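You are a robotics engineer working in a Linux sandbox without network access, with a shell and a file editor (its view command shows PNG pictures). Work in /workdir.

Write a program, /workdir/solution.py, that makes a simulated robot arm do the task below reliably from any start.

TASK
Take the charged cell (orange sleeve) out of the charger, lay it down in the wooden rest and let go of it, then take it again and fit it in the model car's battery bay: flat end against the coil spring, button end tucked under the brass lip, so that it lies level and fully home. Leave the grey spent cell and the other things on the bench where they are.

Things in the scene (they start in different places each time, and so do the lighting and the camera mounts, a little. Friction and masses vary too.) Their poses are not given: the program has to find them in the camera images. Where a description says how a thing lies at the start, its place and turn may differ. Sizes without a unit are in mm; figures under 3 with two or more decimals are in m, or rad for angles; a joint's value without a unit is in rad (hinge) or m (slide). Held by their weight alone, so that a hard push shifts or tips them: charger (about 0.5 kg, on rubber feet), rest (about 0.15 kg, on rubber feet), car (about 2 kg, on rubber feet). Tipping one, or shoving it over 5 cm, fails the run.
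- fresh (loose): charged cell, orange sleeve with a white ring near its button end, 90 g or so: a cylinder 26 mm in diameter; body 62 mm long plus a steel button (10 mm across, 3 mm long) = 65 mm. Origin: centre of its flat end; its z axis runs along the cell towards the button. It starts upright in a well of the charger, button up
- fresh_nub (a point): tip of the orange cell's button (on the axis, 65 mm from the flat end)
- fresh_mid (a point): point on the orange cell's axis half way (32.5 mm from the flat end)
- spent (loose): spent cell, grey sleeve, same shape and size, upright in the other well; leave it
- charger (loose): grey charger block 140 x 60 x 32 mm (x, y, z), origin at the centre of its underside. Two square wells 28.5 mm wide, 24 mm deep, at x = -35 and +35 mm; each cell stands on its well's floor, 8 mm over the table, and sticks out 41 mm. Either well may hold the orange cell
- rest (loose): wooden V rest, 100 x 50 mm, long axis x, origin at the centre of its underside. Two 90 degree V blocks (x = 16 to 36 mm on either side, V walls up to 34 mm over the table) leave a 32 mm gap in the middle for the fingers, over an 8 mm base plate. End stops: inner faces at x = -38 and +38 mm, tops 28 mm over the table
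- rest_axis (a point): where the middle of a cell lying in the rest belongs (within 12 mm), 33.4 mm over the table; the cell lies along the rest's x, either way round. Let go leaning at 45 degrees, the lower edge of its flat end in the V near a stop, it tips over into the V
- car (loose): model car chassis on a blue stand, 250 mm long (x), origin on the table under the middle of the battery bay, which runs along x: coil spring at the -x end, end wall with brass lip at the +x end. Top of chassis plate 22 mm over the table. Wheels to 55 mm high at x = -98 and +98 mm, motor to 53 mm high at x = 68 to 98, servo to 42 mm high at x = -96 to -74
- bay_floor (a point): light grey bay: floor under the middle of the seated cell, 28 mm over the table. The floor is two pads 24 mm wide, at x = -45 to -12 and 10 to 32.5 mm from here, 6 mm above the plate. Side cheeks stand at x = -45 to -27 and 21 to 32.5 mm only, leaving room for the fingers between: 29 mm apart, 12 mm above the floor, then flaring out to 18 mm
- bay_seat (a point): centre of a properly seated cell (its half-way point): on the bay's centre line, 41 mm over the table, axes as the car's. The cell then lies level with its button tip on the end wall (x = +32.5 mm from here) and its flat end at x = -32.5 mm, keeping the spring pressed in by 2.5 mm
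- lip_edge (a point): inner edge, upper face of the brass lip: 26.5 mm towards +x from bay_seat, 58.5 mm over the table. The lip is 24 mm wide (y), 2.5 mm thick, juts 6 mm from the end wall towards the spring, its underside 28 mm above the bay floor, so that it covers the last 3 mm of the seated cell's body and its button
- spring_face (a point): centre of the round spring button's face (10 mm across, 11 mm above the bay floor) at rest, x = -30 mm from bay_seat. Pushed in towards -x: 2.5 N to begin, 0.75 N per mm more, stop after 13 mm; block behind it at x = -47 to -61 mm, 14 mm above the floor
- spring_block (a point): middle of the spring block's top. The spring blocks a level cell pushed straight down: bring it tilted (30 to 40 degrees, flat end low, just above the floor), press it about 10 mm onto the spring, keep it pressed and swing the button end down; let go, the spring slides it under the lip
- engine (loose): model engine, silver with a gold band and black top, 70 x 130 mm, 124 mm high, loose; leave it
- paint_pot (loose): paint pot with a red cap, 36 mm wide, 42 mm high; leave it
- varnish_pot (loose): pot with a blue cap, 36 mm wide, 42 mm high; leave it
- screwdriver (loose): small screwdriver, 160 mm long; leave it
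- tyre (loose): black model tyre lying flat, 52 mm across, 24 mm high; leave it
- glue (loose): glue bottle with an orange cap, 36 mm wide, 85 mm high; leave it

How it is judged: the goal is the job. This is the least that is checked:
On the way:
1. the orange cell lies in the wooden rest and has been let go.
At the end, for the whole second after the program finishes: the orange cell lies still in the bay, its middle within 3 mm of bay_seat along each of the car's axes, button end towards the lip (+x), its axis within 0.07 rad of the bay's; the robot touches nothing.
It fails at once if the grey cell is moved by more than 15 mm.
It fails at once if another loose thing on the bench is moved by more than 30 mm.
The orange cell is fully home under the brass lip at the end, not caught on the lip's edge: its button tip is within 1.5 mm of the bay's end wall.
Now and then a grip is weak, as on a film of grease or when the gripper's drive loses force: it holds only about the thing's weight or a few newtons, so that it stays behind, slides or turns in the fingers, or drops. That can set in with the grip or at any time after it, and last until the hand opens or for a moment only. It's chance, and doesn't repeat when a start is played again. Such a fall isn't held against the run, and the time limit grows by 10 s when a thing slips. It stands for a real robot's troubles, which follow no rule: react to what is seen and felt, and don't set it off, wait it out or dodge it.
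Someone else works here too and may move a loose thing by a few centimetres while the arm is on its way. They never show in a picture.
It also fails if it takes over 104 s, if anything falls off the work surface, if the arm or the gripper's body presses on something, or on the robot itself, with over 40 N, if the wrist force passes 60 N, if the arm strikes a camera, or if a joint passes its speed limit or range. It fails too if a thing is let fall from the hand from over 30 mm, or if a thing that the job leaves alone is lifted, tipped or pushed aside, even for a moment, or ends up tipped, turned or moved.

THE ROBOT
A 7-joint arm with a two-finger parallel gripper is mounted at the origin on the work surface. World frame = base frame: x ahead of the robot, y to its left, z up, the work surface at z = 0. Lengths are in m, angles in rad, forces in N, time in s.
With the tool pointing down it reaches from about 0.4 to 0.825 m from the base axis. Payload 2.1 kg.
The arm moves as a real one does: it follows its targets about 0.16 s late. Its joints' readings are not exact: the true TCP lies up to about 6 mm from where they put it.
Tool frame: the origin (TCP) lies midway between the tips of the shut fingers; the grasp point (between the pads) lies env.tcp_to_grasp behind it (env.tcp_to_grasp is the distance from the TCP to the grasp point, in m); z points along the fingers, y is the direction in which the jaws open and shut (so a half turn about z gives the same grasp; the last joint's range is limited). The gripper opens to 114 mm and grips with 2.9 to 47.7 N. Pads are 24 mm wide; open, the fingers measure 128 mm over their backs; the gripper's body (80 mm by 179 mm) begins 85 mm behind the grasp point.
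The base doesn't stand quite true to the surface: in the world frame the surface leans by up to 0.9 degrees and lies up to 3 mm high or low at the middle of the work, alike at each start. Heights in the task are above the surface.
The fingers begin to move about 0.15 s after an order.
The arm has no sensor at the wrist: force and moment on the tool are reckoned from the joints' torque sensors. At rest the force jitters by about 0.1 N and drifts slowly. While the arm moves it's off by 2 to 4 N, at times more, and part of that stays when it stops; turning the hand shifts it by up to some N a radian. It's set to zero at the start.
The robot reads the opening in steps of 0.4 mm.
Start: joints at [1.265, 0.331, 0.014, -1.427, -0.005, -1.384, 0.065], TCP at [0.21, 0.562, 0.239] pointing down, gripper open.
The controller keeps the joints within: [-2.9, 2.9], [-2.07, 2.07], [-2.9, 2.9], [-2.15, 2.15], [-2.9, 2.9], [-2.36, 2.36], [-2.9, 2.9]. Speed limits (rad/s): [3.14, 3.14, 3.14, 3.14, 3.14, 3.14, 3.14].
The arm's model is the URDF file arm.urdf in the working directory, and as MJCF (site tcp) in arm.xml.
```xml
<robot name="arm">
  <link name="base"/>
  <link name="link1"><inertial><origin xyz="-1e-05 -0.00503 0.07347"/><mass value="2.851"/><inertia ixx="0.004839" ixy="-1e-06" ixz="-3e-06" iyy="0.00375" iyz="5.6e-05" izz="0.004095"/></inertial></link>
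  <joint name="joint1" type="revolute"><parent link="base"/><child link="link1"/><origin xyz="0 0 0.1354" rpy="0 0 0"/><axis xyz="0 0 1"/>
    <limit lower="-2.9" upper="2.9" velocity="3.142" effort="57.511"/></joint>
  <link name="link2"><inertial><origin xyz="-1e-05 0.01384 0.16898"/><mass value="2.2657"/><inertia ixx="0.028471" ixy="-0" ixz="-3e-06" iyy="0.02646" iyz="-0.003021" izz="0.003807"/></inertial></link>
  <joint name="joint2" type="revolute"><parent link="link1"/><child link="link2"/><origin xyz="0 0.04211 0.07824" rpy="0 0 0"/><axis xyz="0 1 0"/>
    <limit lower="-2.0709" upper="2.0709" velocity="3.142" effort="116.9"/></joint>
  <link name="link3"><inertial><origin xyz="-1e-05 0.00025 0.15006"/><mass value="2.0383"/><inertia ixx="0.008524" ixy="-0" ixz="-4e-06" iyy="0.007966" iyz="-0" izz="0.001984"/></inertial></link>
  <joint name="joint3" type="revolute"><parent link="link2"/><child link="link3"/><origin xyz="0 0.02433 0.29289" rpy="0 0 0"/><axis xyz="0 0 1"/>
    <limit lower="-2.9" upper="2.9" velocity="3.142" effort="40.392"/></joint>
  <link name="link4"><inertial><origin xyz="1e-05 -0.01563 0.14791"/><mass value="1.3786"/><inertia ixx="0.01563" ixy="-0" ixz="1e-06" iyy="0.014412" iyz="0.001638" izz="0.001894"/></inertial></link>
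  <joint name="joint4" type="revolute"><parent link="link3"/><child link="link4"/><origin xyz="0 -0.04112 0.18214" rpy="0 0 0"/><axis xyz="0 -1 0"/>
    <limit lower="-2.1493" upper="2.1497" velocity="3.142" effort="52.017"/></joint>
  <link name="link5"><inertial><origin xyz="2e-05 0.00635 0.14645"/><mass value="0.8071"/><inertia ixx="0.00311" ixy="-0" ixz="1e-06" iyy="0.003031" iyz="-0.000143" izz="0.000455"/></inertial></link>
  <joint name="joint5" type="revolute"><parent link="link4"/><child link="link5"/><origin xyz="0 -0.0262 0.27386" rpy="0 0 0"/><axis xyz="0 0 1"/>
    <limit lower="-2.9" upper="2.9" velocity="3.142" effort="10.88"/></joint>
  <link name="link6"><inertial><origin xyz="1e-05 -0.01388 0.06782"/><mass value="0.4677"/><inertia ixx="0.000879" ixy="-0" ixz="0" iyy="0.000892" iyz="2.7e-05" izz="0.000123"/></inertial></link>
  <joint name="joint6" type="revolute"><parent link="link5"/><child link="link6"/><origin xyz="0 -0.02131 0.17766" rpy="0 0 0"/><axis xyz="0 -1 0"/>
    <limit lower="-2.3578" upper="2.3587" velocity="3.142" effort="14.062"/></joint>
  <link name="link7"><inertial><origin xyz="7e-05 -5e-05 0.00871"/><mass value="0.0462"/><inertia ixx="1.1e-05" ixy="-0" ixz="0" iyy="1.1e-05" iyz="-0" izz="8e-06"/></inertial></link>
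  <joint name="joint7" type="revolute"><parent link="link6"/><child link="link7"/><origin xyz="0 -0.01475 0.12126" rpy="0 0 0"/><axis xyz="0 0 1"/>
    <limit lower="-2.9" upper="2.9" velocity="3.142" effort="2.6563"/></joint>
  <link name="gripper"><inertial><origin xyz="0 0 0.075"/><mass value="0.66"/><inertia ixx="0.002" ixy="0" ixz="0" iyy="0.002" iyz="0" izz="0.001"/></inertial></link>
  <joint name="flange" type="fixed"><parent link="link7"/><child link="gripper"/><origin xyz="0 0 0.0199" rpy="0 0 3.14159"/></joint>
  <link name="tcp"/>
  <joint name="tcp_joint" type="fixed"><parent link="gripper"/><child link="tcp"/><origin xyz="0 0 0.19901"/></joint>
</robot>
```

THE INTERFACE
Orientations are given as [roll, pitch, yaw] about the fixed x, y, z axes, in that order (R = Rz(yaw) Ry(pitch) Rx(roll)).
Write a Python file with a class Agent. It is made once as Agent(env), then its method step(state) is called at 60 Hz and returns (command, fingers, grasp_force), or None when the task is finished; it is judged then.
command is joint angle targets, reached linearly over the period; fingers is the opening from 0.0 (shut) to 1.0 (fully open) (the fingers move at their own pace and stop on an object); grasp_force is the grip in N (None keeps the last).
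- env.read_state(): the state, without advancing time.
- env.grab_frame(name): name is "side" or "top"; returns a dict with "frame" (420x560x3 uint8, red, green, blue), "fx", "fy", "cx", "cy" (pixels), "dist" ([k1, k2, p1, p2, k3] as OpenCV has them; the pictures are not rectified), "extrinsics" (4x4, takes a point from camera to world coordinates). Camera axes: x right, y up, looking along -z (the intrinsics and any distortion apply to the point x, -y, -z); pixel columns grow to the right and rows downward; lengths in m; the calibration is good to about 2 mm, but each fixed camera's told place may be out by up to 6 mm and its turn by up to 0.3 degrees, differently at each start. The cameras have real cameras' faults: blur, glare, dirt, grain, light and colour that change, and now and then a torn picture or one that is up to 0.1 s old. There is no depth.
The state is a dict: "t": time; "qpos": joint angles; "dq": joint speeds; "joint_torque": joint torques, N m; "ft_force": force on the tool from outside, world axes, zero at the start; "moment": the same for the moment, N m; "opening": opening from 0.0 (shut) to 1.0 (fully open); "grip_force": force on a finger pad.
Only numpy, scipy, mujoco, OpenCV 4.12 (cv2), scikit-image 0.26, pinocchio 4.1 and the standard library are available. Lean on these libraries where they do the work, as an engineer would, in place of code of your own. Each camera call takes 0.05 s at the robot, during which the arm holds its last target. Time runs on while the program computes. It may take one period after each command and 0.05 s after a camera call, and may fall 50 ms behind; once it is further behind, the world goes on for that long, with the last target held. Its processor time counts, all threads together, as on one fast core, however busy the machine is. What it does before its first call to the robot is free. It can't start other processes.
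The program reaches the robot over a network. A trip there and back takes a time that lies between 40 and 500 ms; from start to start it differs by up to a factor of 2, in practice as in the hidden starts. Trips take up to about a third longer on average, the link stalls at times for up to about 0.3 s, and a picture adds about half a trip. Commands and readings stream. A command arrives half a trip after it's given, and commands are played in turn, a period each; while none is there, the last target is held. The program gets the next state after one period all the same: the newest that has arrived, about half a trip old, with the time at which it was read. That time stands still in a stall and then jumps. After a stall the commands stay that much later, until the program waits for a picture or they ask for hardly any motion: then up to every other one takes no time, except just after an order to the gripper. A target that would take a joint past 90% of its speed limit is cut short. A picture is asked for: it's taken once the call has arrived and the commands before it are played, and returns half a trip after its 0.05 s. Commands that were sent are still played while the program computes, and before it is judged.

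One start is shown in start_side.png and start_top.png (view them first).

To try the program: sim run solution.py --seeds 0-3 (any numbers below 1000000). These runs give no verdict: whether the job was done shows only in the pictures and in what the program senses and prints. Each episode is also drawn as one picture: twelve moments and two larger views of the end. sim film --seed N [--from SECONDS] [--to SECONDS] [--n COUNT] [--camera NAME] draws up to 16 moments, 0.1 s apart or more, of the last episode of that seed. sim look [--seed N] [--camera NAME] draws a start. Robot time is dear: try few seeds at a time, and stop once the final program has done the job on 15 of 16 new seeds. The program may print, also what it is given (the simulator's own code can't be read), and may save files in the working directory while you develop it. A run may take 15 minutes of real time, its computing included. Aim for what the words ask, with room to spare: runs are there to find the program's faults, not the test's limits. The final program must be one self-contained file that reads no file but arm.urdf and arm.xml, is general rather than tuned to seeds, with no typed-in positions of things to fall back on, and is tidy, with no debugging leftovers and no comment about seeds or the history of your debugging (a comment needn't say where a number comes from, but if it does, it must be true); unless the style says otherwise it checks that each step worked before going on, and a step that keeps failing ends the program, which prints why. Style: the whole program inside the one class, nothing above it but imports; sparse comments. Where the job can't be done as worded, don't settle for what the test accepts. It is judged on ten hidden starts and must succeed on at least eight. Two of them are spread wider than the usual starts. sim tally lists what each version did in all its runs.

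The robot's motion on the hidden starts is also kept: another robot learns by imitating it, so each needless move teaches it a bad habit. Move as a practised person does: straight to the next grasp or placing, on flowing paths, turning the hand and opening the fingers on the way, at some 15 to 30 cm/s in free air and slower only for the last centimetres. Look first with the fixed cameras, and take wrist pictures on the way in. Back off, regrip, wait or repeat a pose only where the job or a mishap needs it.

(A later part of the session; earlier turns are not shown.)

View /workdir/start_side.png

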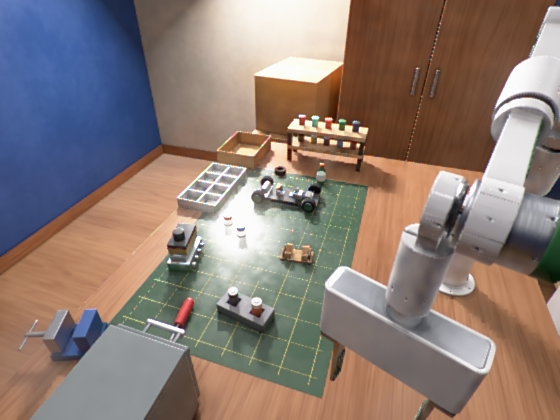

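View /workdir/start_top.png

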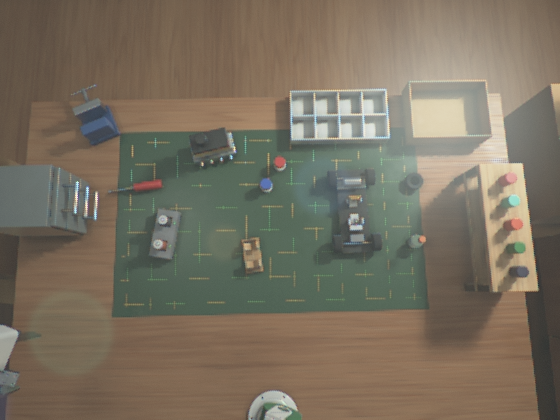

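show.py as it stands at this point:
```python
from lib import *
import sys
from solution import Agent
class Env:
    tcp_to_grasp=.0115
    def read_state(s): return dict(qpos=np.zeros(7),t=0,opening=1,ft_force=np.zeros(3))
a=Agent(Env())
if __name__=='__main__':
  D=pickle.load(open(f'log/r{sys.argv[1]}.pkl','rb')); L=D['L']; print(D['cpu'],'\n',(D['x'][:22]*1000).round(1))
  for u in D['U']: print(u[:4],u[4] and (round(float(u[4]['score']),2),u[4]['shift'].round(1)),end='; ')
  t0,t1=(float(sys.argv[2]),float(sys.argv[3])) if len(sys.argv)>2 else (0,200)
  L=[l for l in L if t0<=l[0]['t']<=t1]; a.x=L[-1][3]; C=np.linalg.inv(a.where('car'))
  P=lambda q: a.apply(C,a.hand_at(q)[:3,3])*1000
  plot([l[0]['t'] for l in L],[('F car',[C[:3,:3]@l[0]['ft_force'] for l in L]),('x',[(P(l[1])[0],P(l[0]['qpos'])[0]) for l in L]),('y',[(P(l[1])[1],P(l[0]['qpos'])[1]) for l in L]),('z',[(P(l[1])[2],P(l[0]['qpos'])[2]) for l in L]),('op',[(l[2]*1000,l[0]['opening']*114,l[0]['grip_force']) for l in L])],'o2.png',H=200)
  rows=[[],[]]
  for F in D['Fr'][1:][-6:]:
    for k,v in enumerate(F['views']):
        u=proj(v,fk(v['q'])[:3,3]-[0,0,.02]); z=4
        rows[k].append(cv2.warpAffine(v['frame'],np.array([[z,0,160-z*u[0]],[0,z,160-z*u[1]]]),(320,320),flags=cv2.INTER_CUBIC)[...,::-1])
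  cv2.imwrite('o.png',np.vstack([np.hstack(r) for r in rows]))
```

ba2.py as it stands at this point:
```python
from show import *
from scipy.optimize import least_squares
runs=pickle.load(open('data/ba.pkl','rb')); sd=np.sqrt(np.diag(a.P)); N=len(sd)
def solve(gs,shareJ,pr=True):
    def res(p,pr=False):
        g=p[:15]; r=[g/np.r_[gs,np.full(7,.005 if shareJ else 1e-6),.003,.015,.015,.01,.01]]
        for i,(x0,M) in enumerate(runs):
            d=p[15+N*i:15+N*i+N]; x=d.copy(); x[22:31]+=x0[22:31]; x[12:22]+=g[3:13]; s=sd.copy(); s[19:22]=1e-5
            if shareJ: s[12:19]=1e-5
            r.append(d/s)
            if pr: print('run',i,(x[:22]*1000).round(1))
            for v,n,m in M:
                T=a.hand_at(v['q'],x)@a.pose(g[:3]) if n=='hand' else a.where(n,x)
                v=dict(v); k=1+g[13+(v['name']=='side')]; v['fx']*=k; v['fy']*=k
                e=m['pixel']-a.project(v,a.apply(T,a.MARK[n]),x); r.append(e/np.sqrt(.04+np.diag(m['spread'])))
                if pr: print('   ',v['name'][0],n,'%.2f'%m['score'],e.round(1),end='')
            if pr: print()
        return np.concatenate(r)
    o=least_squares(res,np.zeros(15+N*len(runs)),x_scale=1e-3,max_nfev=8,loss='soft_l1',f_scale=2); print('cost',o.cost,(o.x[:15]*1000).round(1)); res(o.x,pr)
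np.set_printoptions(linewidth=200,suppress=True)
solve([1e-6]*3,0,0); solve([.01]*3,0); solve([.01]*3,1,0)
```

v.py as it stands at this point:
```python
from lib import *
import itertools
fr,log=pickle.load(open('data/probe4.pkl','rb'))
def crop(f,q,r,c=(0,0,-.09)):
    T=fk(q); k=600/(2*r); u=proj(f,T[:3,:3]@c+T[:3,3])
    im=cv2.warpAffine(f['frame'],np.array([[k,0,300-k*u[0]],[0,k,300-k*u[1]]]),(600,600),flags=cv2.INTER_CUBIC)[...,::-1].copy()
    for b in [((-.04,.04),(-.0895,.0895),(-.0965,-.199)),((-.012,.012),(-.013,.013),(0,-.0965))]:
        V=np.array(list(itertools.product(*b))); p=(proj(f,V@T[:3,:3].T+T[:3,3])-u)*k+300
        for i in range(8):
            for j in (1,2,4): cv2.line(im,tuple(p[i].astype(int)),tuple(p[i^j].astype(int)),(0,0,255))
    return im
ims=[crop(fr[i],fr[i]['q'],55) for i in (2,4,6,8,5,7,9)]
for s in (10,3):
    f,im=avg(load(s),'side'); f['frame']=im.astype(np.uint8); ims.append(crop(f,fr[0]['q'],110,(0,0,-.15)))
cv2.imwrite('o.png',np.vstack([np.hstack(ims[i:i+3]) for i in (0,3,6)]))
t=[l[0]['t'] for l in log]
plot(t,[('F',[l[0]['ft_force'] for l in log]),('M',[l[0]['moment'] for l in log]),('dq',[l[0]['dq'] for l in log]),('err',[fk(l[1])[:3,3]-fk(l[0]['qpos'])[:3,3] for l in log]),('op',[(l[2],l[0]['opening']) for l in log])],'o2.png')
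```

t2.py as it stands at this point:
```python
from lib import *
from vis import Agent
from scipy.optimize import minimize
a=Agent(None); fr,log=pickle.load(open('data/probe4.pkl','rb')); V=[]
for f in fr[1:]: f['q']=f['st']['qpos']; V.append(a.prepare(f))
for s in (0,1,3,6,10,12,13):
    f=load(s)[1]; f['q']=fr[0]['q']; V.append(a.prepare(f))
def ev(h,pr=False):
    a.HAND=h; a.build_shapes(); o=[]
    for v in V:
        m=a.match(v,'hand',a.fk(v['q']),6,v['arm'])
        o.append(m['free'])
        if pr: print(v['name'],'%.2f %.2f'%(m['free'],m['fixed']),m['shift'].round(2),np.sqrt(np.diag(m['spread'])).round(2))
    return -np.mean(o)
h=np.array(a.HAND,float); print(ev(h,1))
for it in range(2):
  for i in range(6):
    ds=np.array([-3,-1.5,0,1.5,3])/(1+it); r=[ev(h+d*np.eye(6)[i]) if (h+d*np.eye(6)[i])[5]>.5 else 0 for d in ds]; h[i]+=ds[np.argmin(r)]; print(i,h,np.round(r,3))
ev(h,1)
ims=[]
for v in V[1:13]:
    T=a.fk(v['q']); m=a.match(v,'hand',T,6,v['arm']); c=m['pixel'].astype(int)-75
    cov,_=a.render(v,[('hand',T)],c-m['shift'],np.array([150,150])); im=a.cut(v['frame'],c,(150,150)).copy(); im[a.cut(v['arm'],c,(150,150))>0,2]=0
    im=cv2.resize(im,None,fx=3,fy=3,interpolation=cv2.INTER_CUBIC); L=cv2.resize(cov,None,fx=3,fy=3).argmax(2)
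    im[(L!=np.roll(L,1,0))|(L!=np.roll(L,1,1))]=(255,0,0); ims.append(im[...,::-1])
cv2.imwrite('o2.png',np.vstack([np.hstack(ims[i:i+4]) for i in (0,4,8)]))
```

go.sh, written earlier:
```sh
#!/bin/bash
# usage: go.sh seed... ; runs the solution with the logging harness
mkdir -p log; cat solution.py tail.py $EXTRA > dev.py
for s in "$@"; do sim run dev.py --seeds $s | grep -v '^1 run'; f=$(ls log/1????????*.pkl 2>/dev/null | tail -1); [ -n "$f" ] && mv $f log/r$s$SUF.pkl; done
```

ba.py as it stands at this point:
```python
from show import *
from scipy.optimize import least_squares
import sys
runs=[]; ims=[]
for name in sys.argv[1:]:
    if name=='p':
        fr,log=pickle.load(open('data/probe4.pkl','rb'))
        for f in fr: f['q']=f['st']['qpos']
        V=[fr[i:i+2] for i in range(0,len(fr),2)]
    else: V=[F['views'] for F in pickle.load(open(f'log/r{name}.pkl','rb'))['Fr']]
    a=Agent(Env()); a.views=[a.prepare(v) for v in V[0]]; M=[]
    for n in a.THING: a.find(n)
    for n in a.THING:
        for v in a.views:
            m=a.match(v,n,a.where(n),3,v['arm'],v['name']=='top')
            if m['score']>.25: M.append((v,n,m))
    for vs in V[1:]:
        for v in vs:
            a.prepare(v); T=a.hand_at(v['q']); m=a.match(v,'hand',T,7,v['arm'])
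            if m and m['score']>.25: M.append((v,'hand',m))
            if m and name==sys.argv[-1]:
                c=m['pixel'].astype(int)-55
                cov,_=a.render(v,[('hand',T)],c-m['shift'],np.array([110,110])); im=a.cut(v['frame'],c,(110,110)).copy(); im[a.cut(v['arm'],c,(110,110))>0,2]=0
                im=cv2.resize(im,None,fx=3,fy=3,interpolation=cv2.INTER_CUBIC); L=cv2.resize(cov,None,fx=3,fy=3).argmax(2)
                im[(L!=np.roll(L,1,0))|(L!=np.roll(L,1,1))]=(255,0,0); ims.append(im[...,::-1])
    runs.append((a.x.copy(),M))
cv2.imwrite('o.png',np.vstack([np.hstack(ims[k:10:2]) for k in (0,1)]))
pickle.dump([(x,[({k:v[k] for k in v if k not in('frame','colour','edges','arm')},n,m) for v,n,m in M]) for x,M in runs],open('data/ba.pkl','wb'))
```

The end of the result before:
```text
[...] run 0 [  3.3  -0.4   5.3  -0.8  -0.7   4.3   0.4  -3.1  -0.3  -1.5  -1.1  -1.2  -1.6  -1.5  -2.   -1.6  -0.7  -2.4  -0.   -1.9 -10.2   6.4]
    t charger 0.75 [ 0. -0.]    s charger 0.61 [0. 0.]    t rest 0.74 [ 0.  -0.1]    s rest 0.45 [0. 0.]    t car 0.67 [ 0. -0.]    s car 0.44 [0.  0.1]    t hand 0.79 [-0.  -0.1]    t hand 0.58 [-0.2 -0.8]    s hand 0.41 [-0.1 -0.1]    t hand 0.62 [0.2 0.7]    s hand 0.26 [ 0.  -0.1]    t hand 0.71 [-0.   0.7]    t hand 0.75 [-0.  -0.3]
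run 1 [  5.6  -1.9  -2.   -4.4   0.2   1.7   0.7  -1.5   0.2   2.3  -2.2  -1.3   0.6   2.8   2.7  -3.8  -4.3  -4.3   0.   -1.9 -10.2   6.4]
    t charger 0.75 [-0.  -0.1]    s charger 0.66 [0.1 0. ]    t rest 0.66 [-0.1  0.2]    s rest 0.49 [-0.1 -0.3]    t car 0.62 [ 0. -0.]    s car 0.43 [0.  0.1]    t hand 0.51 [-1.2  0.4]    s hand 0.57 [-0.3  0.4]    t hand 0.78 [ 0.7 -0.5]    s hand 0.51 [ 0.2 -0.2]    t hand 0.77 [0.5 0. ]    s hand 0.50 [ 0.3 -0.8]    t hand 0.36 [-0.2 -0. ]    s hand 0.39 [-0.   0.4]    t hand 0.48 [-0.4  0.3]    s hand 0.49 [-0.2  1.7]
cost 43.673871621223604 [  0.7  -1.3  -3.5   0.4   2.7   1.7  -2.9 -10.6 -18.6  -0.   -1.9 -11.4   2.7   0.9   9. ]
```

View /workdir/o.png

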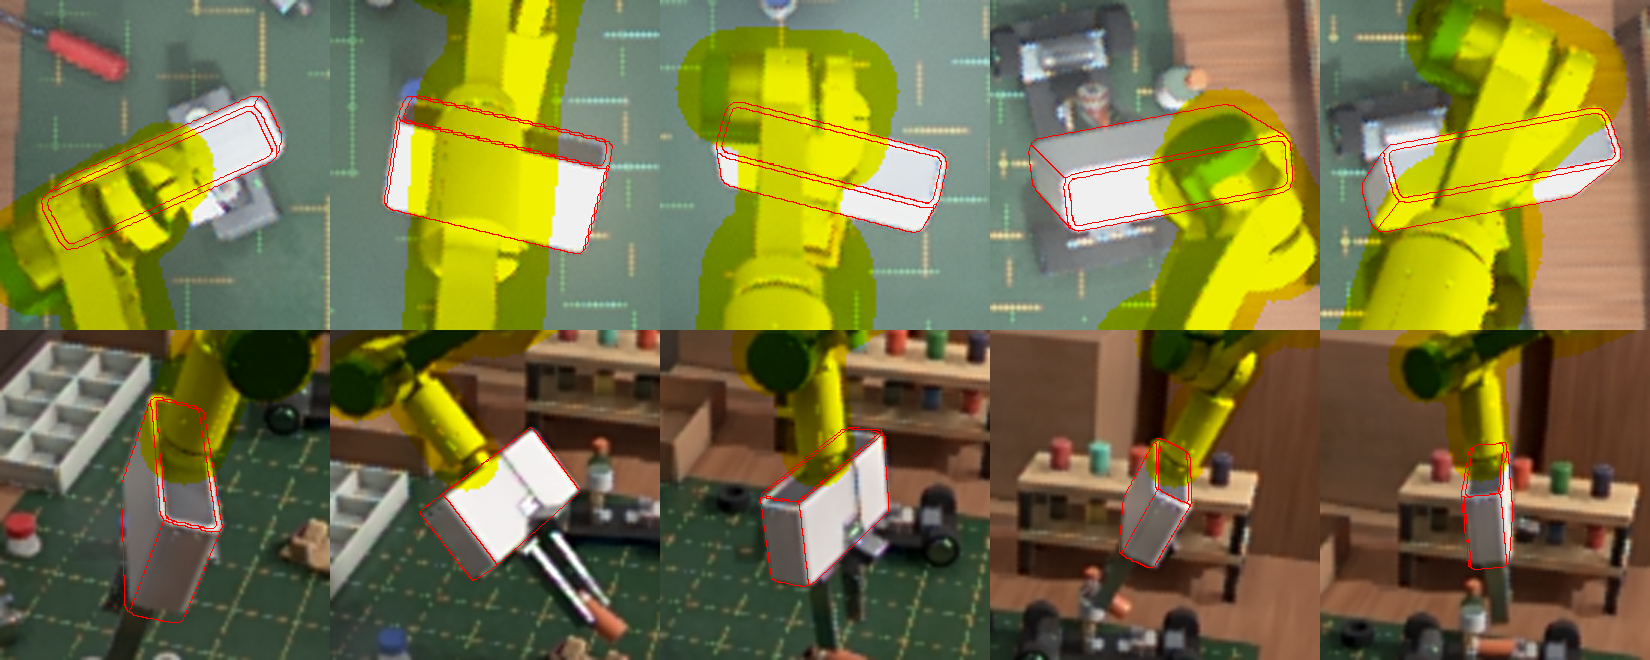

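```bash
cd /workdir; export OMP_NUM_THREADS=1 OPENBLAS_NUM_THREADS=1; python - <<'E'
from show import *
D=pickle.load(open('log/r1.pkl','rb'))
for F in D['Fr'][1:]:
    st=[l[0] for l in D['L'] if l[0]['t']<F['t']-.3][-1]
    print(st['t'],F['t'],[((fk(q)-fk(F['qc']))[:3,3]*1000).round(1) for q in [st['qpos']]+[v['q'] for v in F['views']]])
L=[l for l in D['L'] if 25.8<l[0]['t']<32.2][::60]
for l in L: print(((l[0]['qpos']-l[1])*1000).round(1), l[0]['ft_force'].round(1))
E
cat > cal.py <<'E'

class Agent(Agent):
    def job(s):
        s.look(); s.gap=.03
        for p,y,pt in [((.5,.25,.13),25,-15),((.5,.25,.13),0,20),((.46,.02,.12),0,45),((.46,.02,.12),20,10),((.6,.0,.13),-20,-25),((.56,-.2,.13),10,-20),((.5,-.3,.13),-15,15),((.56,-.33,.13),-15,-22)]:
            yield from s.move((s.pose(p,np.radians(y),np.radians(pt))@s.FLIP,.2),blend=.5); yield from s.wait(.9); s.look()
E
EXTRA=cal.py SUF=c ./go.sh 13 7 10; python ba.py p 13c 7c 10c; python ba2.py
```

```text
4.0917 4.8917 [array([-1.8,  1. ,  2.8]), array([ 0.1, -0.3,  0.2]), array([ 0.2, -0.5, -0. ])]
10.1083 10.8583 [array([1.1, 0. , 1.6]), array([ 0.2, -0.1,  0.1]), array([ 0.1, -0.1, -0.1])]
16.0583 16.8333 [array([-1.2,  1.2, -1.1]), array([-0.2, -0.2, -0.4]), array([-0. , -0.3, -0. ])]
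21.45 22.2167 [array([-0.8, -0.3,  3.9]), array([0.3, 0.5, 0.3]), array([ 0. , -0.1,  0.1])]
33.775 34.5333 [array([-0. , -0.2, -1.5]), array([-0.1,  0.2, -0.2]), array([ 0. ,  0.1, -0. ])]
[  3.    0.8   2.8   8.4   7.6  10.6 -11.3] [6.  0.  6.9]
[ -54.2  -18.3    2.9  -34.9  174.2   50.8 -194.9] [6.3 0.  7. ]
[ -67.1  -78.1    3.5  -91.9  146.2  163.4 -158.8] [ 6.7 -1.3  2.7]
[ -1.3  -1.3   3.4   3.2   3.5  20.1 -11.5] [ 8.1 -2.5  2.7]
[ -1.3  -2.9   3.4   4.6   3.5  16.8 -11.4] [ 8.2 -2.5  3.6]
[ -1.3  -3.5   3.3   6.8   2.7  13.3 -11. ] [ 7.6 -1.2  5.5]
[ -0.9  -4.2   3.3   8.    2.3  11.2 -10.2] [ 6.   0.2 11.5]
seed 13: ran (28.13 s, 0.07 s of it while the program computed)
  peaks (forces smoothed over 0.04 s; joint_speed as a share of its limit): {'wrist_N': 2.0, 'joint_speed': 0.52}; upsets: ['rest was moved 32 mm at 3.6 s']
seed 13 drawn, picture: /workdir/pics/film_20_13.png
seed 7: ran (28.49 s)
  peaks (forces smoothed over 0.04 s; joint_speed as a share of its limit): {'wrist_N': 1.12, 'joint_speed': 0.51}
seed 7 drawn, picture: /workdir/pics/film_21_7.png
seed 10: ran (26.6 s)
  peaks (forces smoothed over 0.04 s; joint_speed as a share of its limit): {'wrist_N': 1.38, 'joint_speed': 0.51}
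seed 10 drawn, picture: /workdir/pics/film_22_10.png
cost 149.07661429637312 [-0.  -0.  -0.  -0.  -0.  -0.  -0.  -0.  -0.  -0.  -3.9 -0.  -0.5 -1.7  4.7]
cost 116.68258076685683 [-2.7 -0.2 -2.4 -0.  -0.  -0.  -0.   0.  -0.  -0.  -1.3  0.4 -0.7 -3.7  2.6]
run 0 [ 1.8 -0.6  2.3  0.  -0.6  4.6 -0.8 -1.4  0.3 -1.5 -0.3 -1.9 -0.5 -0.5 -1.1 -2.5 -0.1 -1.6  0.  -1.3  0.4 -0.7]
    t charger 0.75 [-0.  -0.1]    s charger 0.61 [ 0.1 -0.1]    t rest 0.74 [ 0.2 -0.1]    s rest 0.45 [0.1 0.1]    t car 0.67 [ 0.2 -0.1]    s car 0.44 [0.  0.3]    t hand 0.79 [-0.  -0.3]    t hand 0.58 [-0.3 -0.7]    s hand 0.41 [-0.3 -0.2]    t hand 0.62 [0.1 0.6]    s hand 0.26 [-0.1 -0.5]    t hand 0.71 [-0.   0.9]    t hand 0.75 [-0.1  0. ]
run 1 [-1.4 -0.7 -1.2 -1.2  2.5  1.7  0.2 -0.3 -0.2  1.6 -0.7  0.9 -1.  -0.4  0.1  0.1  0.  -1.3  0.  -1.3  0.4 -0.7]
    t charger 0.74 [-0.  -0.1]    s charger 0.68 [ 0.1 -0. ]    t rest 0.74 [-0.1  0. ]    s rest 0.53 [ 0.1 -0.2]    t car 0.56 [-0.  -0.2]    s car 0.44 [0.4 0. ]    t hand 0.60 [-0.4  0. ]    s hand 0.42 [0.1 1.4]    t hand 0.55 [ 0.1 -0. ]    s hand 0.41 [-0.1 -1.4]    t hand 0.70 [-0.1 -0.7]    s hand 0.43 [-0.3 -0.4]    t hand 0.50 [0.  0.3]    s hand 0.40 [-0.1  0.1]    t hand 0.69 [0.6 0.2]    s hand 0.38 [-0.4  0.9]    t hand 0.50 [-0.8 -0.1]    s hand 0.31 [0.1 1. ]    t hand 0.64 [0.1 0.5]    s hand 0.40 [ 0.  -0.5]    t hand 0.32 [ 0.3 -0.2]
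run 2 [ 1.3  1.7  1.6  1.6 -0.9 -0.3 -0.7 -1.3 -0.2  0.6  0.3 -1.1  0.3 -0.3  0.1 -0.9  0.6 -1.2 -0.  -1.3  0.4 -0.7]
    t charger 0.79 [-0.  -0.1]    s charger 0.59 [0.1 0. ]    t rest 0.75 [0.2 0. ]    s rest 0.27 [-0.2  2.1]    t car 0.54 [-0.1 -0. ]    s car 0.32 [ 0.1 -0.4]    t hand 0.73 [-0.5 -0.3]    t hand 0.52 [0.2 0.3]    t hand 0.65 [-0.2 -1.4]    t hand 0.51 [-0.   0.2]    t hand 0.75 [0.6 0.2]    t hand 0.63 [-0.7 -0. ]    s hand 0.43 [-0.3 -0.7]    t hand 0.65 [0.  0.4]    t hand 0.68 [ 0.1 -0.3]
run 3 [-0.7  0.5  1.1  0.6 -0.1  4.   0.6 -1.6  2.7 -2.2  0.2 -0.6 -1.   1.6 -0.9 -1.9 -0.  -0.9 -0.  -1.3  0.4 -0.7]
    t charger 0.76 [-0.1  0.1]    s charger 0.70 [-0.  -0.1]    t rest 0.74 [0.  0.1]    s rest 0.36 [-0.1 -0.1]    t car 0.59 [0.1 0.1]    s car 0.35 [-0.3  0.1]    t hand 0.67 [-0.8 -0.3]    t hand 0.58 [0.2 0.1]    s hand 0.26 [0.3 0.4]    t hand 0.65 [-0.1 -1.2]    t hand 0.56 [ 0.2 -0.2]    t hand 0.79 [0.6 0.4]    t hand 0.45 [-0.6 -0.1]    s hand 0.27 [ 0.3 -1.1]    t hand 0.66 [0.  0.3]    t hand 0.73 [ 0.  -0.1]
cost 110.01745981256623 [-2.  -0.1 -2.3 -0.9  0.4 -0.2 -2.   0.6 -4.8  0.  -1.4  0.7 -0.5 -2.5  3.8]
```

```bash
cd /workdir; export OMP_NUM_THREADS=1 OPENBLAS_NUM_THREADS=1; cat > v.py <<'E'
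from show import *
import sys
ims=[]
for name,idx in (('10c',(1,2,3,4)),('13c',(5,6,7,8))):
  Fr=pickle.load(open(f'log/r{name}.pkl','rb'))['Fr']
  for k in (0,1):
    row=[]
    for i in idx:
        v=a.prepare(Fr[i]['views'][k]); T=a.hand_at(v['q']); m=a.match(v,'hand',T,7,v['arm'])
        c=m['pixel'].astype(int)-48
        cov,_=a.render(v,[('hand',T)],c-m['shift'],np.array([96,96]),5); im=a.cut(v['frame'],c,(96,96)).copy()
        im=cv2.resize(im,None,fx=5,fy=5,interpolation=cv2.INTER_CUBIC); L=cv2.resize(cov,None,fx=5,fy=5).argmax(2)
        im[((L!=np.roll(L,1,0))|(L!=np.roll(L,1,1)))&(np.indices(L.shape).sum(0)%6<3)]=(255,0,0); row.append(im[...,::-1])
    ims.append(np.hstack(row))
cv2.imwrite('o.png',np.vstack(ims))
E
python v.py
```

View /workdir/o.png

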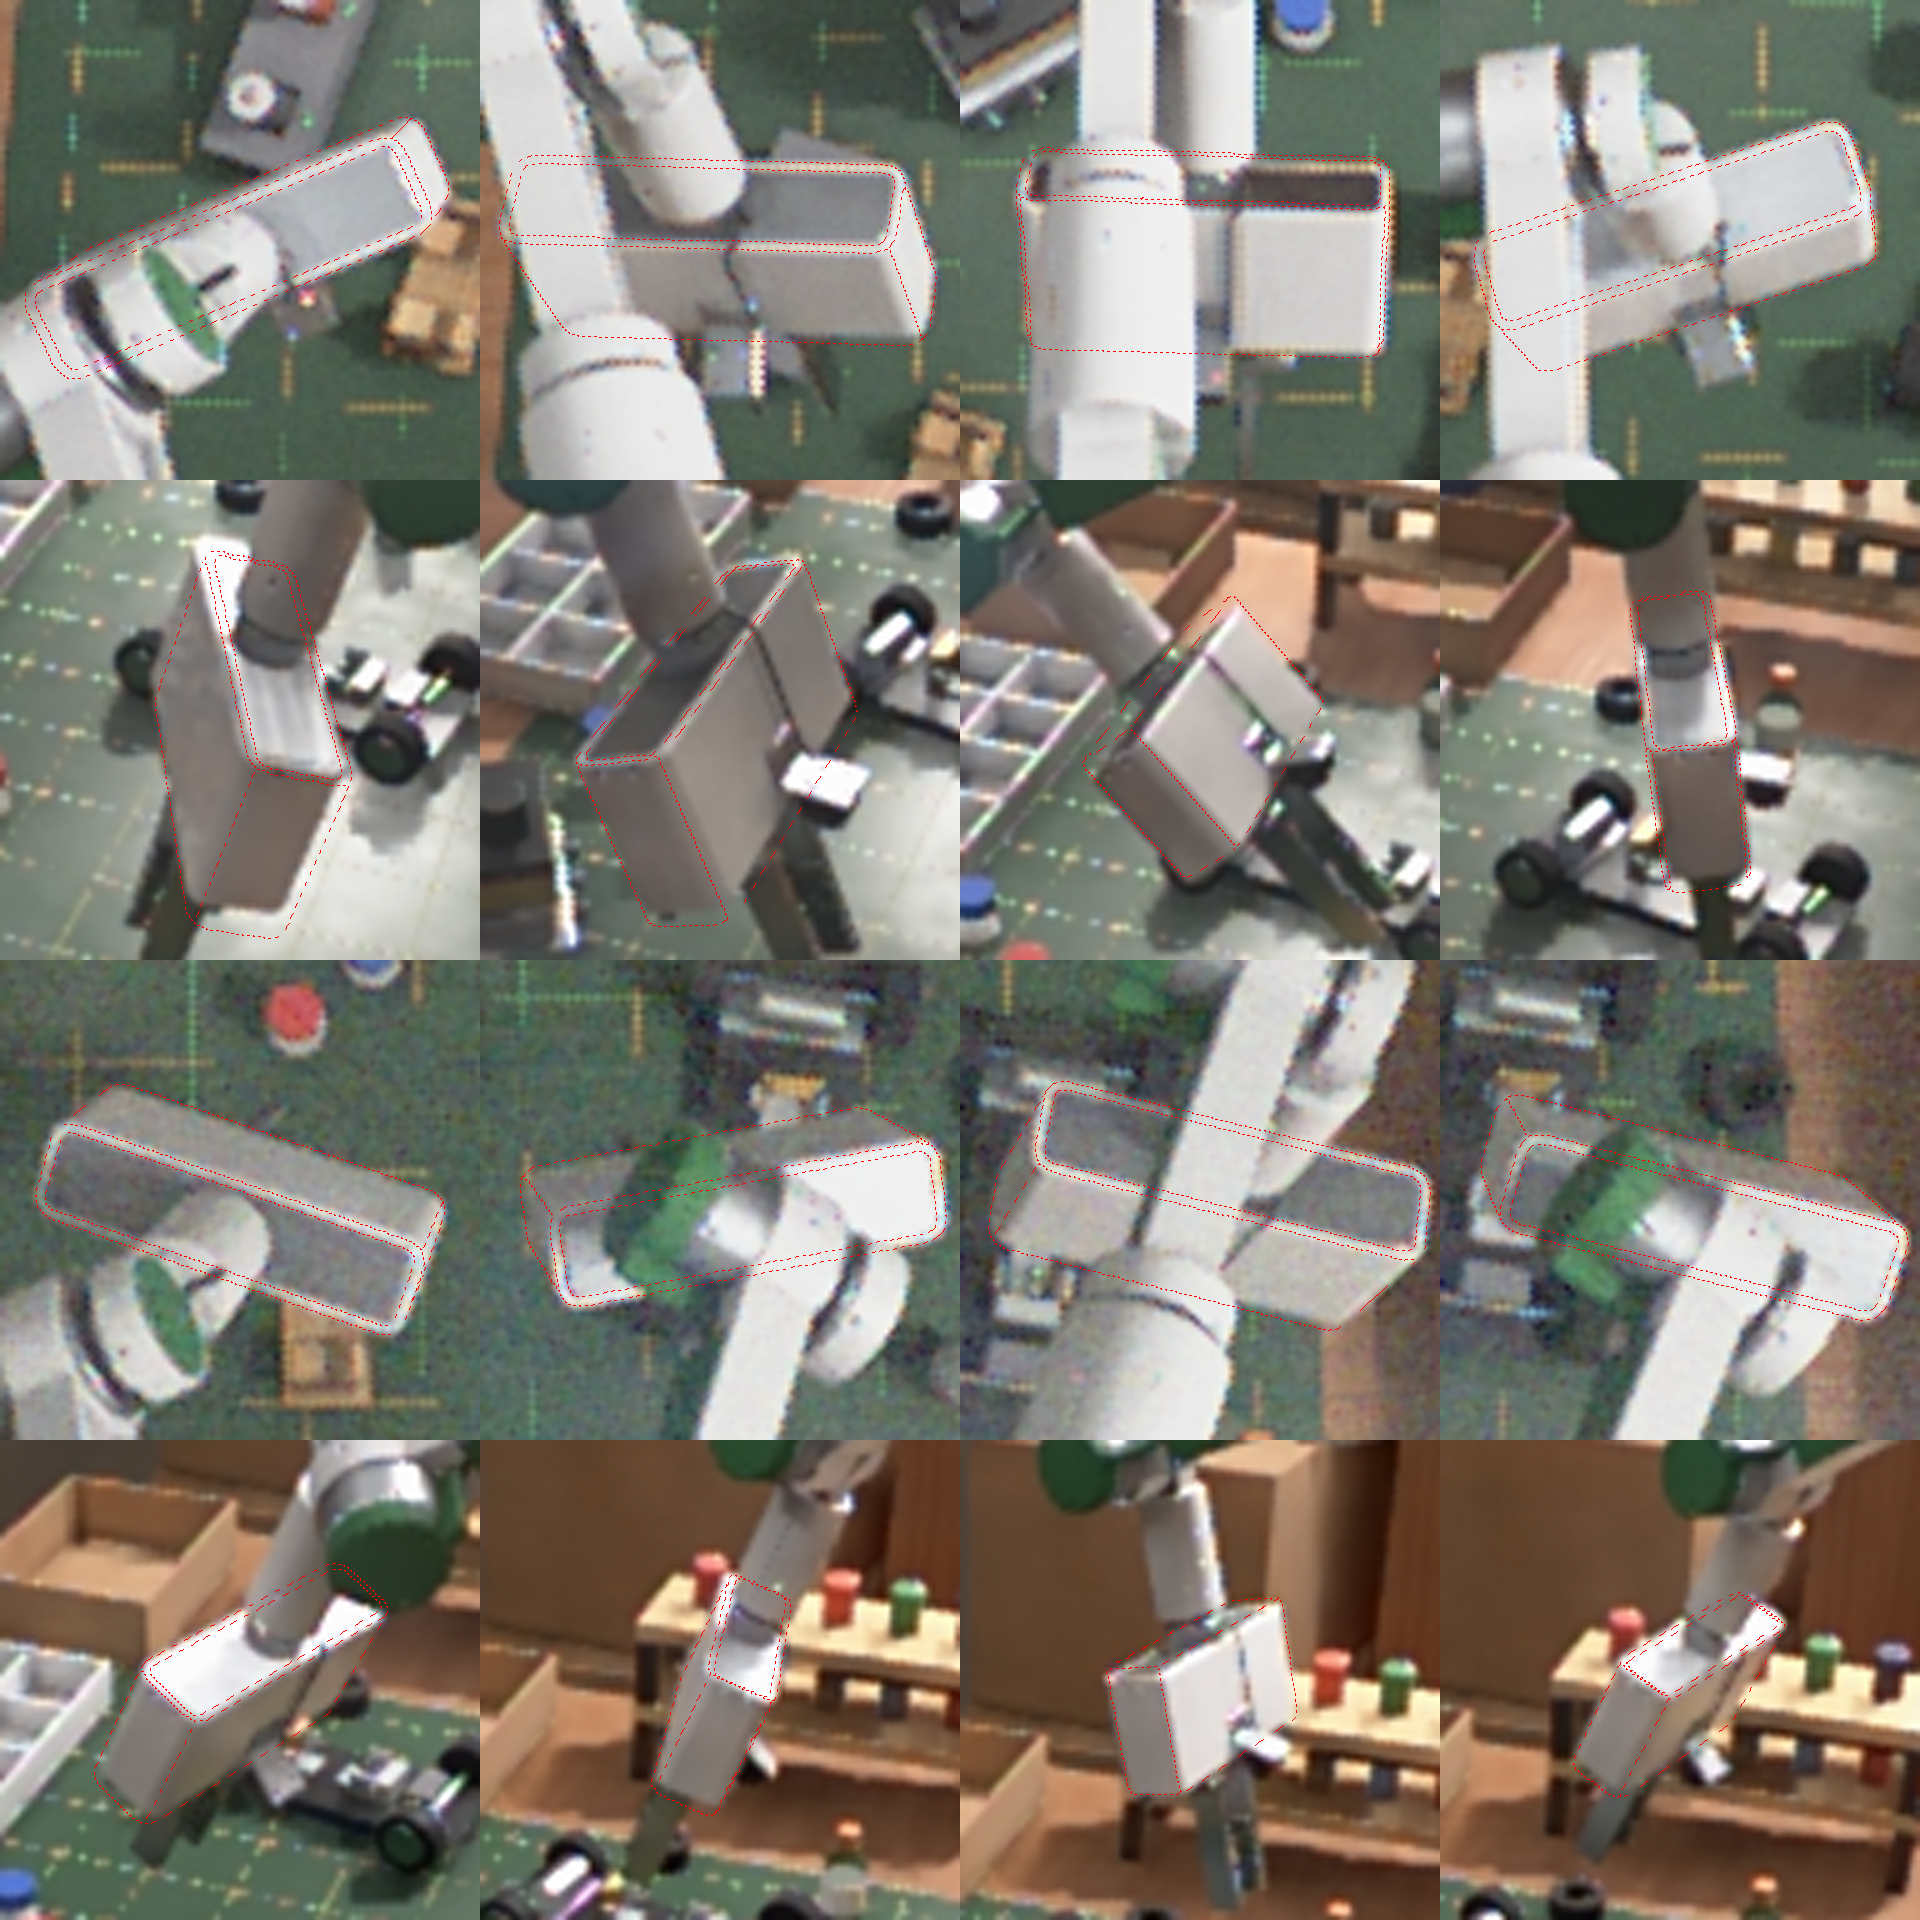

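```bash
cd /workdir; export OMP_NUM_THREADS=1 OPENBLAS_NUM_THREADS=1; cat > t2.py <<'E'
from show import *
V=[a.prepare(v) for n in ('10c','13c','7c','1') for F in pickle.load(open(f'log/r{n}.pkl','rb'))['Fr'][1:] for v in F['views']]
def ev(h):
    a.HAND=h; a.build_shapes(); o=[]
    for v in V:
        m=a.match(v,'hand',a.fk(v['q']),5,v['arm']); o.append(m['free'] if m else 0)
    return np.mean(o[::2]),np.mean(o[1::2])
h=np.array(a.HAND,float)
for i,ds in ((3,(-6,-4,-2,0,2)),(0,(-1,-.5,0,.5)),(1,(-2,-1,0,1)),(2,(-3,0,3)),(5,(-1,0,1))):
    r=np.array([ev(h+d*np.eye(6)[i]) for d in ds]); h[i]+=ds[np.argmax(r.sum(1))]; print(i,h,np.round(r.T,3).tolist())
E
python t2.py
cat > ba3.py <<'E'
from show import *
from scipy.optimize import least_squares
import mujoco
runs=pickle.load(open('data/ba.pkl','rb')); sd=np.sqrt(np.diag(a.P)); N=len(sd); bp=a.model.body_pos.copy()
for x0,M in runs:
    last=np.array([1.2652,.3347,.0173,-1.4273,0,-1.3803,.0664]); dr=0
    for v,n,m in M:
        if n=='hand':
            if np.abs(v['q']-last).max()>.02: dr=np.tanh((v['q']-last)/.01); last=v['q']
            v['dir']=dr; a.data.qpos[:]=v['q']; mujoco.mj_forward(a.model,a.data); v['tau']=a.data.qfrc_bias/np.array([57,117,40,52,11,14,2.6])
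G=dict(hand=[.005]*3,J=[.005]*7,table=[.003,.01,.01],f=[.003]*2,back=[.002]*7,sag=[.02]*7,link=[.001]*21,sin=[.003]*14,scale=[.005]*7,ownJ=[])
def parts(p,on):
    g={};i=0
    for k,s in G.items():
        if k in on: g[k]=p[i:i+len(s)]*s; i+=len(s)
        else: g[k]=np.zeros(len(s))
    return g,i
def solve(on,pr=False):
    def res(p,pr=False):
        g,n0=parts(p,on); r=[p]; a.model.body_pos[1:8]=bp[1:8]+g['link'].reshape(7,3)
        for i,(x0,M) in enumerate(runs):
            x=p[n0+N*i:n0+N*i+N]*sd; x[22:31]+=x0[22:31]; x[12:19]=x[12:19]*('ownJ' in on)+g['J']; x[19:22]=g['table']
            for v,n,m in M:
                q=v['q']
                T=a.hand_at(q+g['back']*v['dir']+g['sag']*v['tau']+g['sin'][:7]*np.sin(q)+g['sin'][7:]*np.cos(q)+g['scale']*q,x)@a.pose(g['hand']) if n=='hand' else a.where(n,x)
                v=dict(v); k=1+g['f'][int(v['name']=='side')]; v['fx']*=k; v['fy']*=k
                e=m['pixel']-a.project(v,a.apply(T,a.MARK[n]),x); r.append(e/np.sqrt((.02 if v['name']=='top' else .08)+np.diag(m['spread'])))
                if pr and n=='hand': print(' ',v['name'][0],e.round(1),end='')
            if pr: print()
        return np.concatenate(r)
    o=least_squares(res,np.zeros(parts(np.zeros(99),on)[1]+N*len(runs)),max_nfev=6,loss='soft_l1',f_scale=2); g=parts(o.x,on)[0]
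    print(on,'cost %.0f'%o.cost,{k:(g[k]*1000).round(1).tolist() for k in on if k!='ownJ'}); res(o.x,pr)
np.set_printoptions(linewidth=200,suppress=True)
if __name__=='__main__':
  B=['hand','table','f']
  for on in (['J'],['ownJ'],['J','back'],['J','sag'],['J','link'],['J','sin'],['J','scale']): solve(B+on,on==['J','back'])
E
python ba3.py
```

```text
3 [  23.5   89.5    9.  -116.  -199.     4.5] [[0.6340000033378601, 0.6240000128746033, 0.6100000143051147, 0.5910000205039978, 0.574999988079071], [0.34200000762939453, 0.3319999873638153, 0.3190000057220459, 0.3109999895095825, 0.29499998688697815]]
0 [  23.    89.5    9.  -116.  -199.     4.5] [[0.6290000081062317, 0.6370000243186951, 0.6340000033378601, 0.6290000081062317], [0.35100001096725464, 0.3449999988079071, 0.34200000762939453, 0.3400000035762787]]
1 [  23.    89.5    9.  -116.  -199.     4.5] [[0.593999981880188, 0.6230000257492065, 0.6370000243186951, 0.6259999871253967], [0.34200000762939453, 0.3499999940395355, 0.3449999988079071, 0.34200000762939453]]
2 [  23.    89.5    9.  -116.  -199.     4.5] [[0.6299999952316284, 0.6370000243186951, 0.6140000224113464], [0.3400000035762787, 0.3449999988079071, 0.3479999899864197]]
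5 [  23.    89.5    9.  -116.  -199.     4.5] [[0.6320000290870667, 0.6370000243186951, 0.6299999952316284], [0.34299999475479126, 0.3449999988079071, 0.3440000116825104]]
['hand', 'table', 'f', 'J'] cost 137 {'hand': [-1.1, 0.5, -2.4], 'table': [-2.5, 1.6, -1.9], 'f': [-1.6, 1.3], 'J': [-1.8, -0.8, -1.3, -3.4, 0.5, -6.4, 0.0]}
['hand', 'table', 'f', 'ownJ'] cost 138 {'hand': [-2.3, 0.9, -2.2], 'table': [-2.3, 1.7, -1.4], 'f': [-3.3, 1.2]}
['hand', 'table', 'f', 'J', 'back'] cost 130 {'hand': [-1.2, 0.5, -2.7], 'table': [-2.5, 1.6, -2.0], 'f': [-1.8, 1.2], 'J': [-2.6, -0.2, -0.8, -3.4, 0.2, -5.1, -0.0], 'back': [-0.7, -0.9, -1.0, -0.1, 0.4, 0.9, -0.0]}
  t [-0.  -0.2]  t [-0.2 -0.7]  s [-0.6 -0.2]  t [0.  0.7]  s [-0.2 -0.6]  t [-0.1  0.8]  t [-0.1  0. ]
  t [-0.1  0.1]  s [0.3 1.2]  t [0.1 0. ]  s [-0.3 -1.2]  t [-0.  -0.7]  s [-0.4 -0.4]  t [-0.1  0.4]  s [ 0.  -0.1]  t [-0. -0.]  s [-0.7  0.8]  t [-0.4 -0.3]  s [0.1 0.6]  t [0.1 0.3]  s [-0.  -0.8]  t [ 0.4 -0.4]
  t [-0.1 -0. ]  t [0.3 0.6]  t [-0.1 -1.3]  t [-0.1  0.4]  t [0.  0.1]  t [-0.2 -0.2]  s [-0.4 -1.2]  t [0.  0.2]  t [ 0.3 -0.5]
  t [-0.3 -0.2]  t [0.4 0.1]  s [0.3 1. ]  t [-0.1 -1.1]  t [0.2 0. ]  t [0.1 0.3]  t [-0.2 -0.1]  s [ 0.4 -1. ]  t [-0.   0.4]  t [ 0.1 -0. ]
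['hand', 'table', 'f', 'J', 'sag'] cost 135 {'hand': [-0.8, 0.5, -2.4], 'table': [-2.4, 1.5, -2.0], 'f': [-1.5, 1.3], 'J': [-1.8, -0.5, -1.2, -2.0, 0.3, -5.5, 0.0], 'sag': [0.0, 9.3, 2.9, -13.4, 1.7, -0.6, 0.0]}
['hand', 'table', 'f', 'J', 'link'] cost 131 {'hand': [-1.0, 0.5, -2.7], 'table': [-2.2, 1.4, -2.2], 'f': [-1.4, 1.1], 'J': [-2.1, -0.1, -1.3, -1.8, -0.1, -4.5, -0.0], 'link': [0.1, 0.5, -0.1, 0.1, -0.1, -0.1, -0.2, -0.1, 0.0, -0.2, -0.1, 0.0, -0.1, -0.1, 0.0, 0.3, 0.2, 0.0, 1.0, 0.2, -0.1]}
['hand', 'table', 'f', 'J', 'sin'] cost 135 {'hand': [-1.0, 0.6, -2.4], 'table': [-2.4, 1.5, -2.0], 'f': [-1.5, 1.2], 'J': [-1.2, -0.5, -0.8, -2.3, 0.5, -5.4, -0.0], 'sin': [-0.0, -0.9, -0.0, 0.7, 0.4, 1.9, -0.0, -0.8, 0.3, -0.3, 0.7, 0.1, -0.9, 0.0]}
['hand', 'table', 'f', 'J', 'scale'] cost 148 {'hand': [-1.0, -0.1, -2.3], 'table': [-2.3, 1.5, -5.1], 'f': [-1.3, 0.9], 'J': [-1.5, -0.4, -1.2, -0.8, -0.2, -2.0, 0.0], 'scale': [-0.2, -1.3, -0.0, 2.0, 0.4, 1.9, -0.0]}
```

```bash
cd /workdir; export OMP_NUM_THREADS=1 OPENBLAS_NUM_THREADS=1; sed -i 's/HAND = .*/HAND = [23.0, 89.5, 9, -116, -199, 4.5]/' solution.py; sed -i 's/(3,(-6,-4,-2,0,2))/(3,(-8,-6,-4,-3,-2,-1,0))/; s/np.round(r.T,3).tolist()/np.round(r.T,3)/' t2.py; python t2.py
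```

```text
3 [  23.    89.5    9.  -117.  -199.     4.5] [[0.595 0.615 0.63  0.635 0.638 0.64  0.637]
 [0.326 0.336 0.344 0.348 0.349 0.349 0.345]]
0 [  23.    89.5    9.  -117.  -199.     4.5] [[0.608 0.628 0.64  0.639]
 [0.344 0.352 0.349 0.347]]
1 [  23.    89.5    9.  -117.  -199.     4.5] [[0.595 0.625 0.64  0.628]
 [0.341 0.351 0.349 0.347]]
2 [  23.    89.5    9.  -117.  -199.     4.5] [[0.632 0.64  0.615]
 [0.342 0.349 0.353]]
5 [  23.    89.5    9.  -117.  -199.     4.5] [[0.637 0.64  0.633]
 [0.347 0.349 0.349]]
```

```bash
cd /workdir; export OMP_NUM_THREADS=1 OPENBLAS_NUM_THREADS=1; sed -i 's/HAND = .*/HAND = [23.0, 89.5, 9, -117, -199, 4.5]/' solution.py; python ba.py p 13c 7c 10c 1; python ba3.py
```

```text
['hand', 'table', 'f', 'J'] cost 62 {'hand': [-0.2, -0.1, 0.3], 'table': [-2.2, 0.8, -4.4], 'f': [-0.4, 0.5], 'J': [-1.2, -0.4, -1.5, -5.6, 0.1, -3.8, 0.0]}
['hand', 'table', 'f', 'ownJ'] cost 98 {'hand': [-2.1, -0.4, 0.6], 'table': [-1.4, 0.8, -4.2], 'f': [-2.7, -0.0]}
['hand', 'table', 'f', 'J', 'back'] cost 63 {'hand': [-0.1, -0.1, 0.3], 'table': [-2.2, 0.9, -4.4], 'f': [-0.5, 0.4], 'J': [-1.3, -0.3, -1.5, -5.7, 0.2, -3.4, 0.0], 'back': [-0.1, -0.4, -0.5, 0.0, 0.1, 0.2, -0.0]}
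  t [ 0.1 -0.2]  s [-0.1 -0. ]  t [-0.1 -0.1]  s [-0.1 -0.1]  t [ 0.1 -0. ]  s [0.  0.1]  t [0.  0.2]  t [-0.1  0.2]
  t [-0.2  0.4]  s [0.1 0.1]  t [0.1 0.1]  s [0. 0.]  t [-0.1  0.3]  s [ 0.  -0.4]  t [0.2 0.3]  s [0.  0.2]  t [-0.3  0.3]  s [-0.6  0. ]  t [-0.3  0.2]  s [-0.2  0.5]  t [0.3 0.3]  s [ 0.1 -0.2]  t [ 0.4 -0. ]
  t [-0.1  0.2]  t [0.1 0.1]  t [-0.3 -0.1]  t [0. 0.]  t [0.1 0. ]  t [-0.2 -0. ]  s [-0.7 -0.1]  t [0.  0.1]  s [ 0.  -0.4]  t [ 0.1 -0.3]
  t [-0.1  0.1]  t [ 0.  -0.4]  s [ 0.1 -0.1]  t [-0.3 -0.1]  t [ 0.4 -0.2]  t [ 0.1 -0. ]  t [-0.2  0. ]  s [ 0.1 -0.4]  t [0.  0.1]  s [ 0.2 -0.1]  t [0. 0.]
  t [ 0.3 -0.2]  s [-0.1  0.2]  t [0. 0.]  s [0.1 0.1]  t [-0.1  0. ]  s [0.2 0.1]  t [0.1 0.1]  s [-0.1  0.2]  t [-0.2  0. ]  s [-0.5  0.6]
['hand', 'table', 'f', 'J', 'sag'] cost 95 {'hand': [-1.0, -1.2, 0.6], 'table': [-1.5, 0.7, -4.3], 'f': [-0.6, 0.4], 'J': [-1.0, 0.0, -1.3, -3.3, 0.1, -1.7, 0.0], 'sag': [-0.0, 0.6, 0.5, -9.2, 0.4, -0.5, 0.0]}
['hand', 'table', 'f', 'J', 'link'] cost 77 {'hand': [-0.4, -0.8, 0.2], 'table': [-1.7, 0.8, -5.1], 'f': [-0.6, 0.4], 'J': [-1.1, 0.4, -1.3, -3.1, -0.0, -1.7, 0.0], 'link': [-0.1, 0.3, -0.0, -0.2, -0.0, -0.0, -0.2, -0.0, -0.1, -0.2, -0.0, -0.1, 0.2, -0.0, -0.1, 0.2, -0.0, -0.1, 0.4, -0.0, 0.0]}
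['hand', 'table', 'f', 'J', 'sin'] cost 96 {'hand': [-1.1, -1.2, 0.6], 'table': [-1.5, 0.7, -4.3], 'f': [-0.6, 0.4], 'J': [-0.8, 0.1, -1.1, -3.4, 0.1, -1.7, 0.0], 'sin': [-0.2, -0.0, -0.0, 1.2, 0.1, 0.4, -0.0, -0.2, 0.1, -0.4, 0.4, 0.0, -0.4, 0.0]}
['hand', 'table', 'f', 'J', 'scale'] cost 73 {'hand': [-0.3, -0.9, 0.7], 'table': [-2.1, 0.9, -5.1], 'f': [-0.5, 0.5], 'J': [-1.3, -0.5, -1.4, -1.7, -0.2, -1.3, 0.0], 'scale': [0.4, -0.4, -0.0, 2.5, 0.2, 1.4, -0.0]}
```

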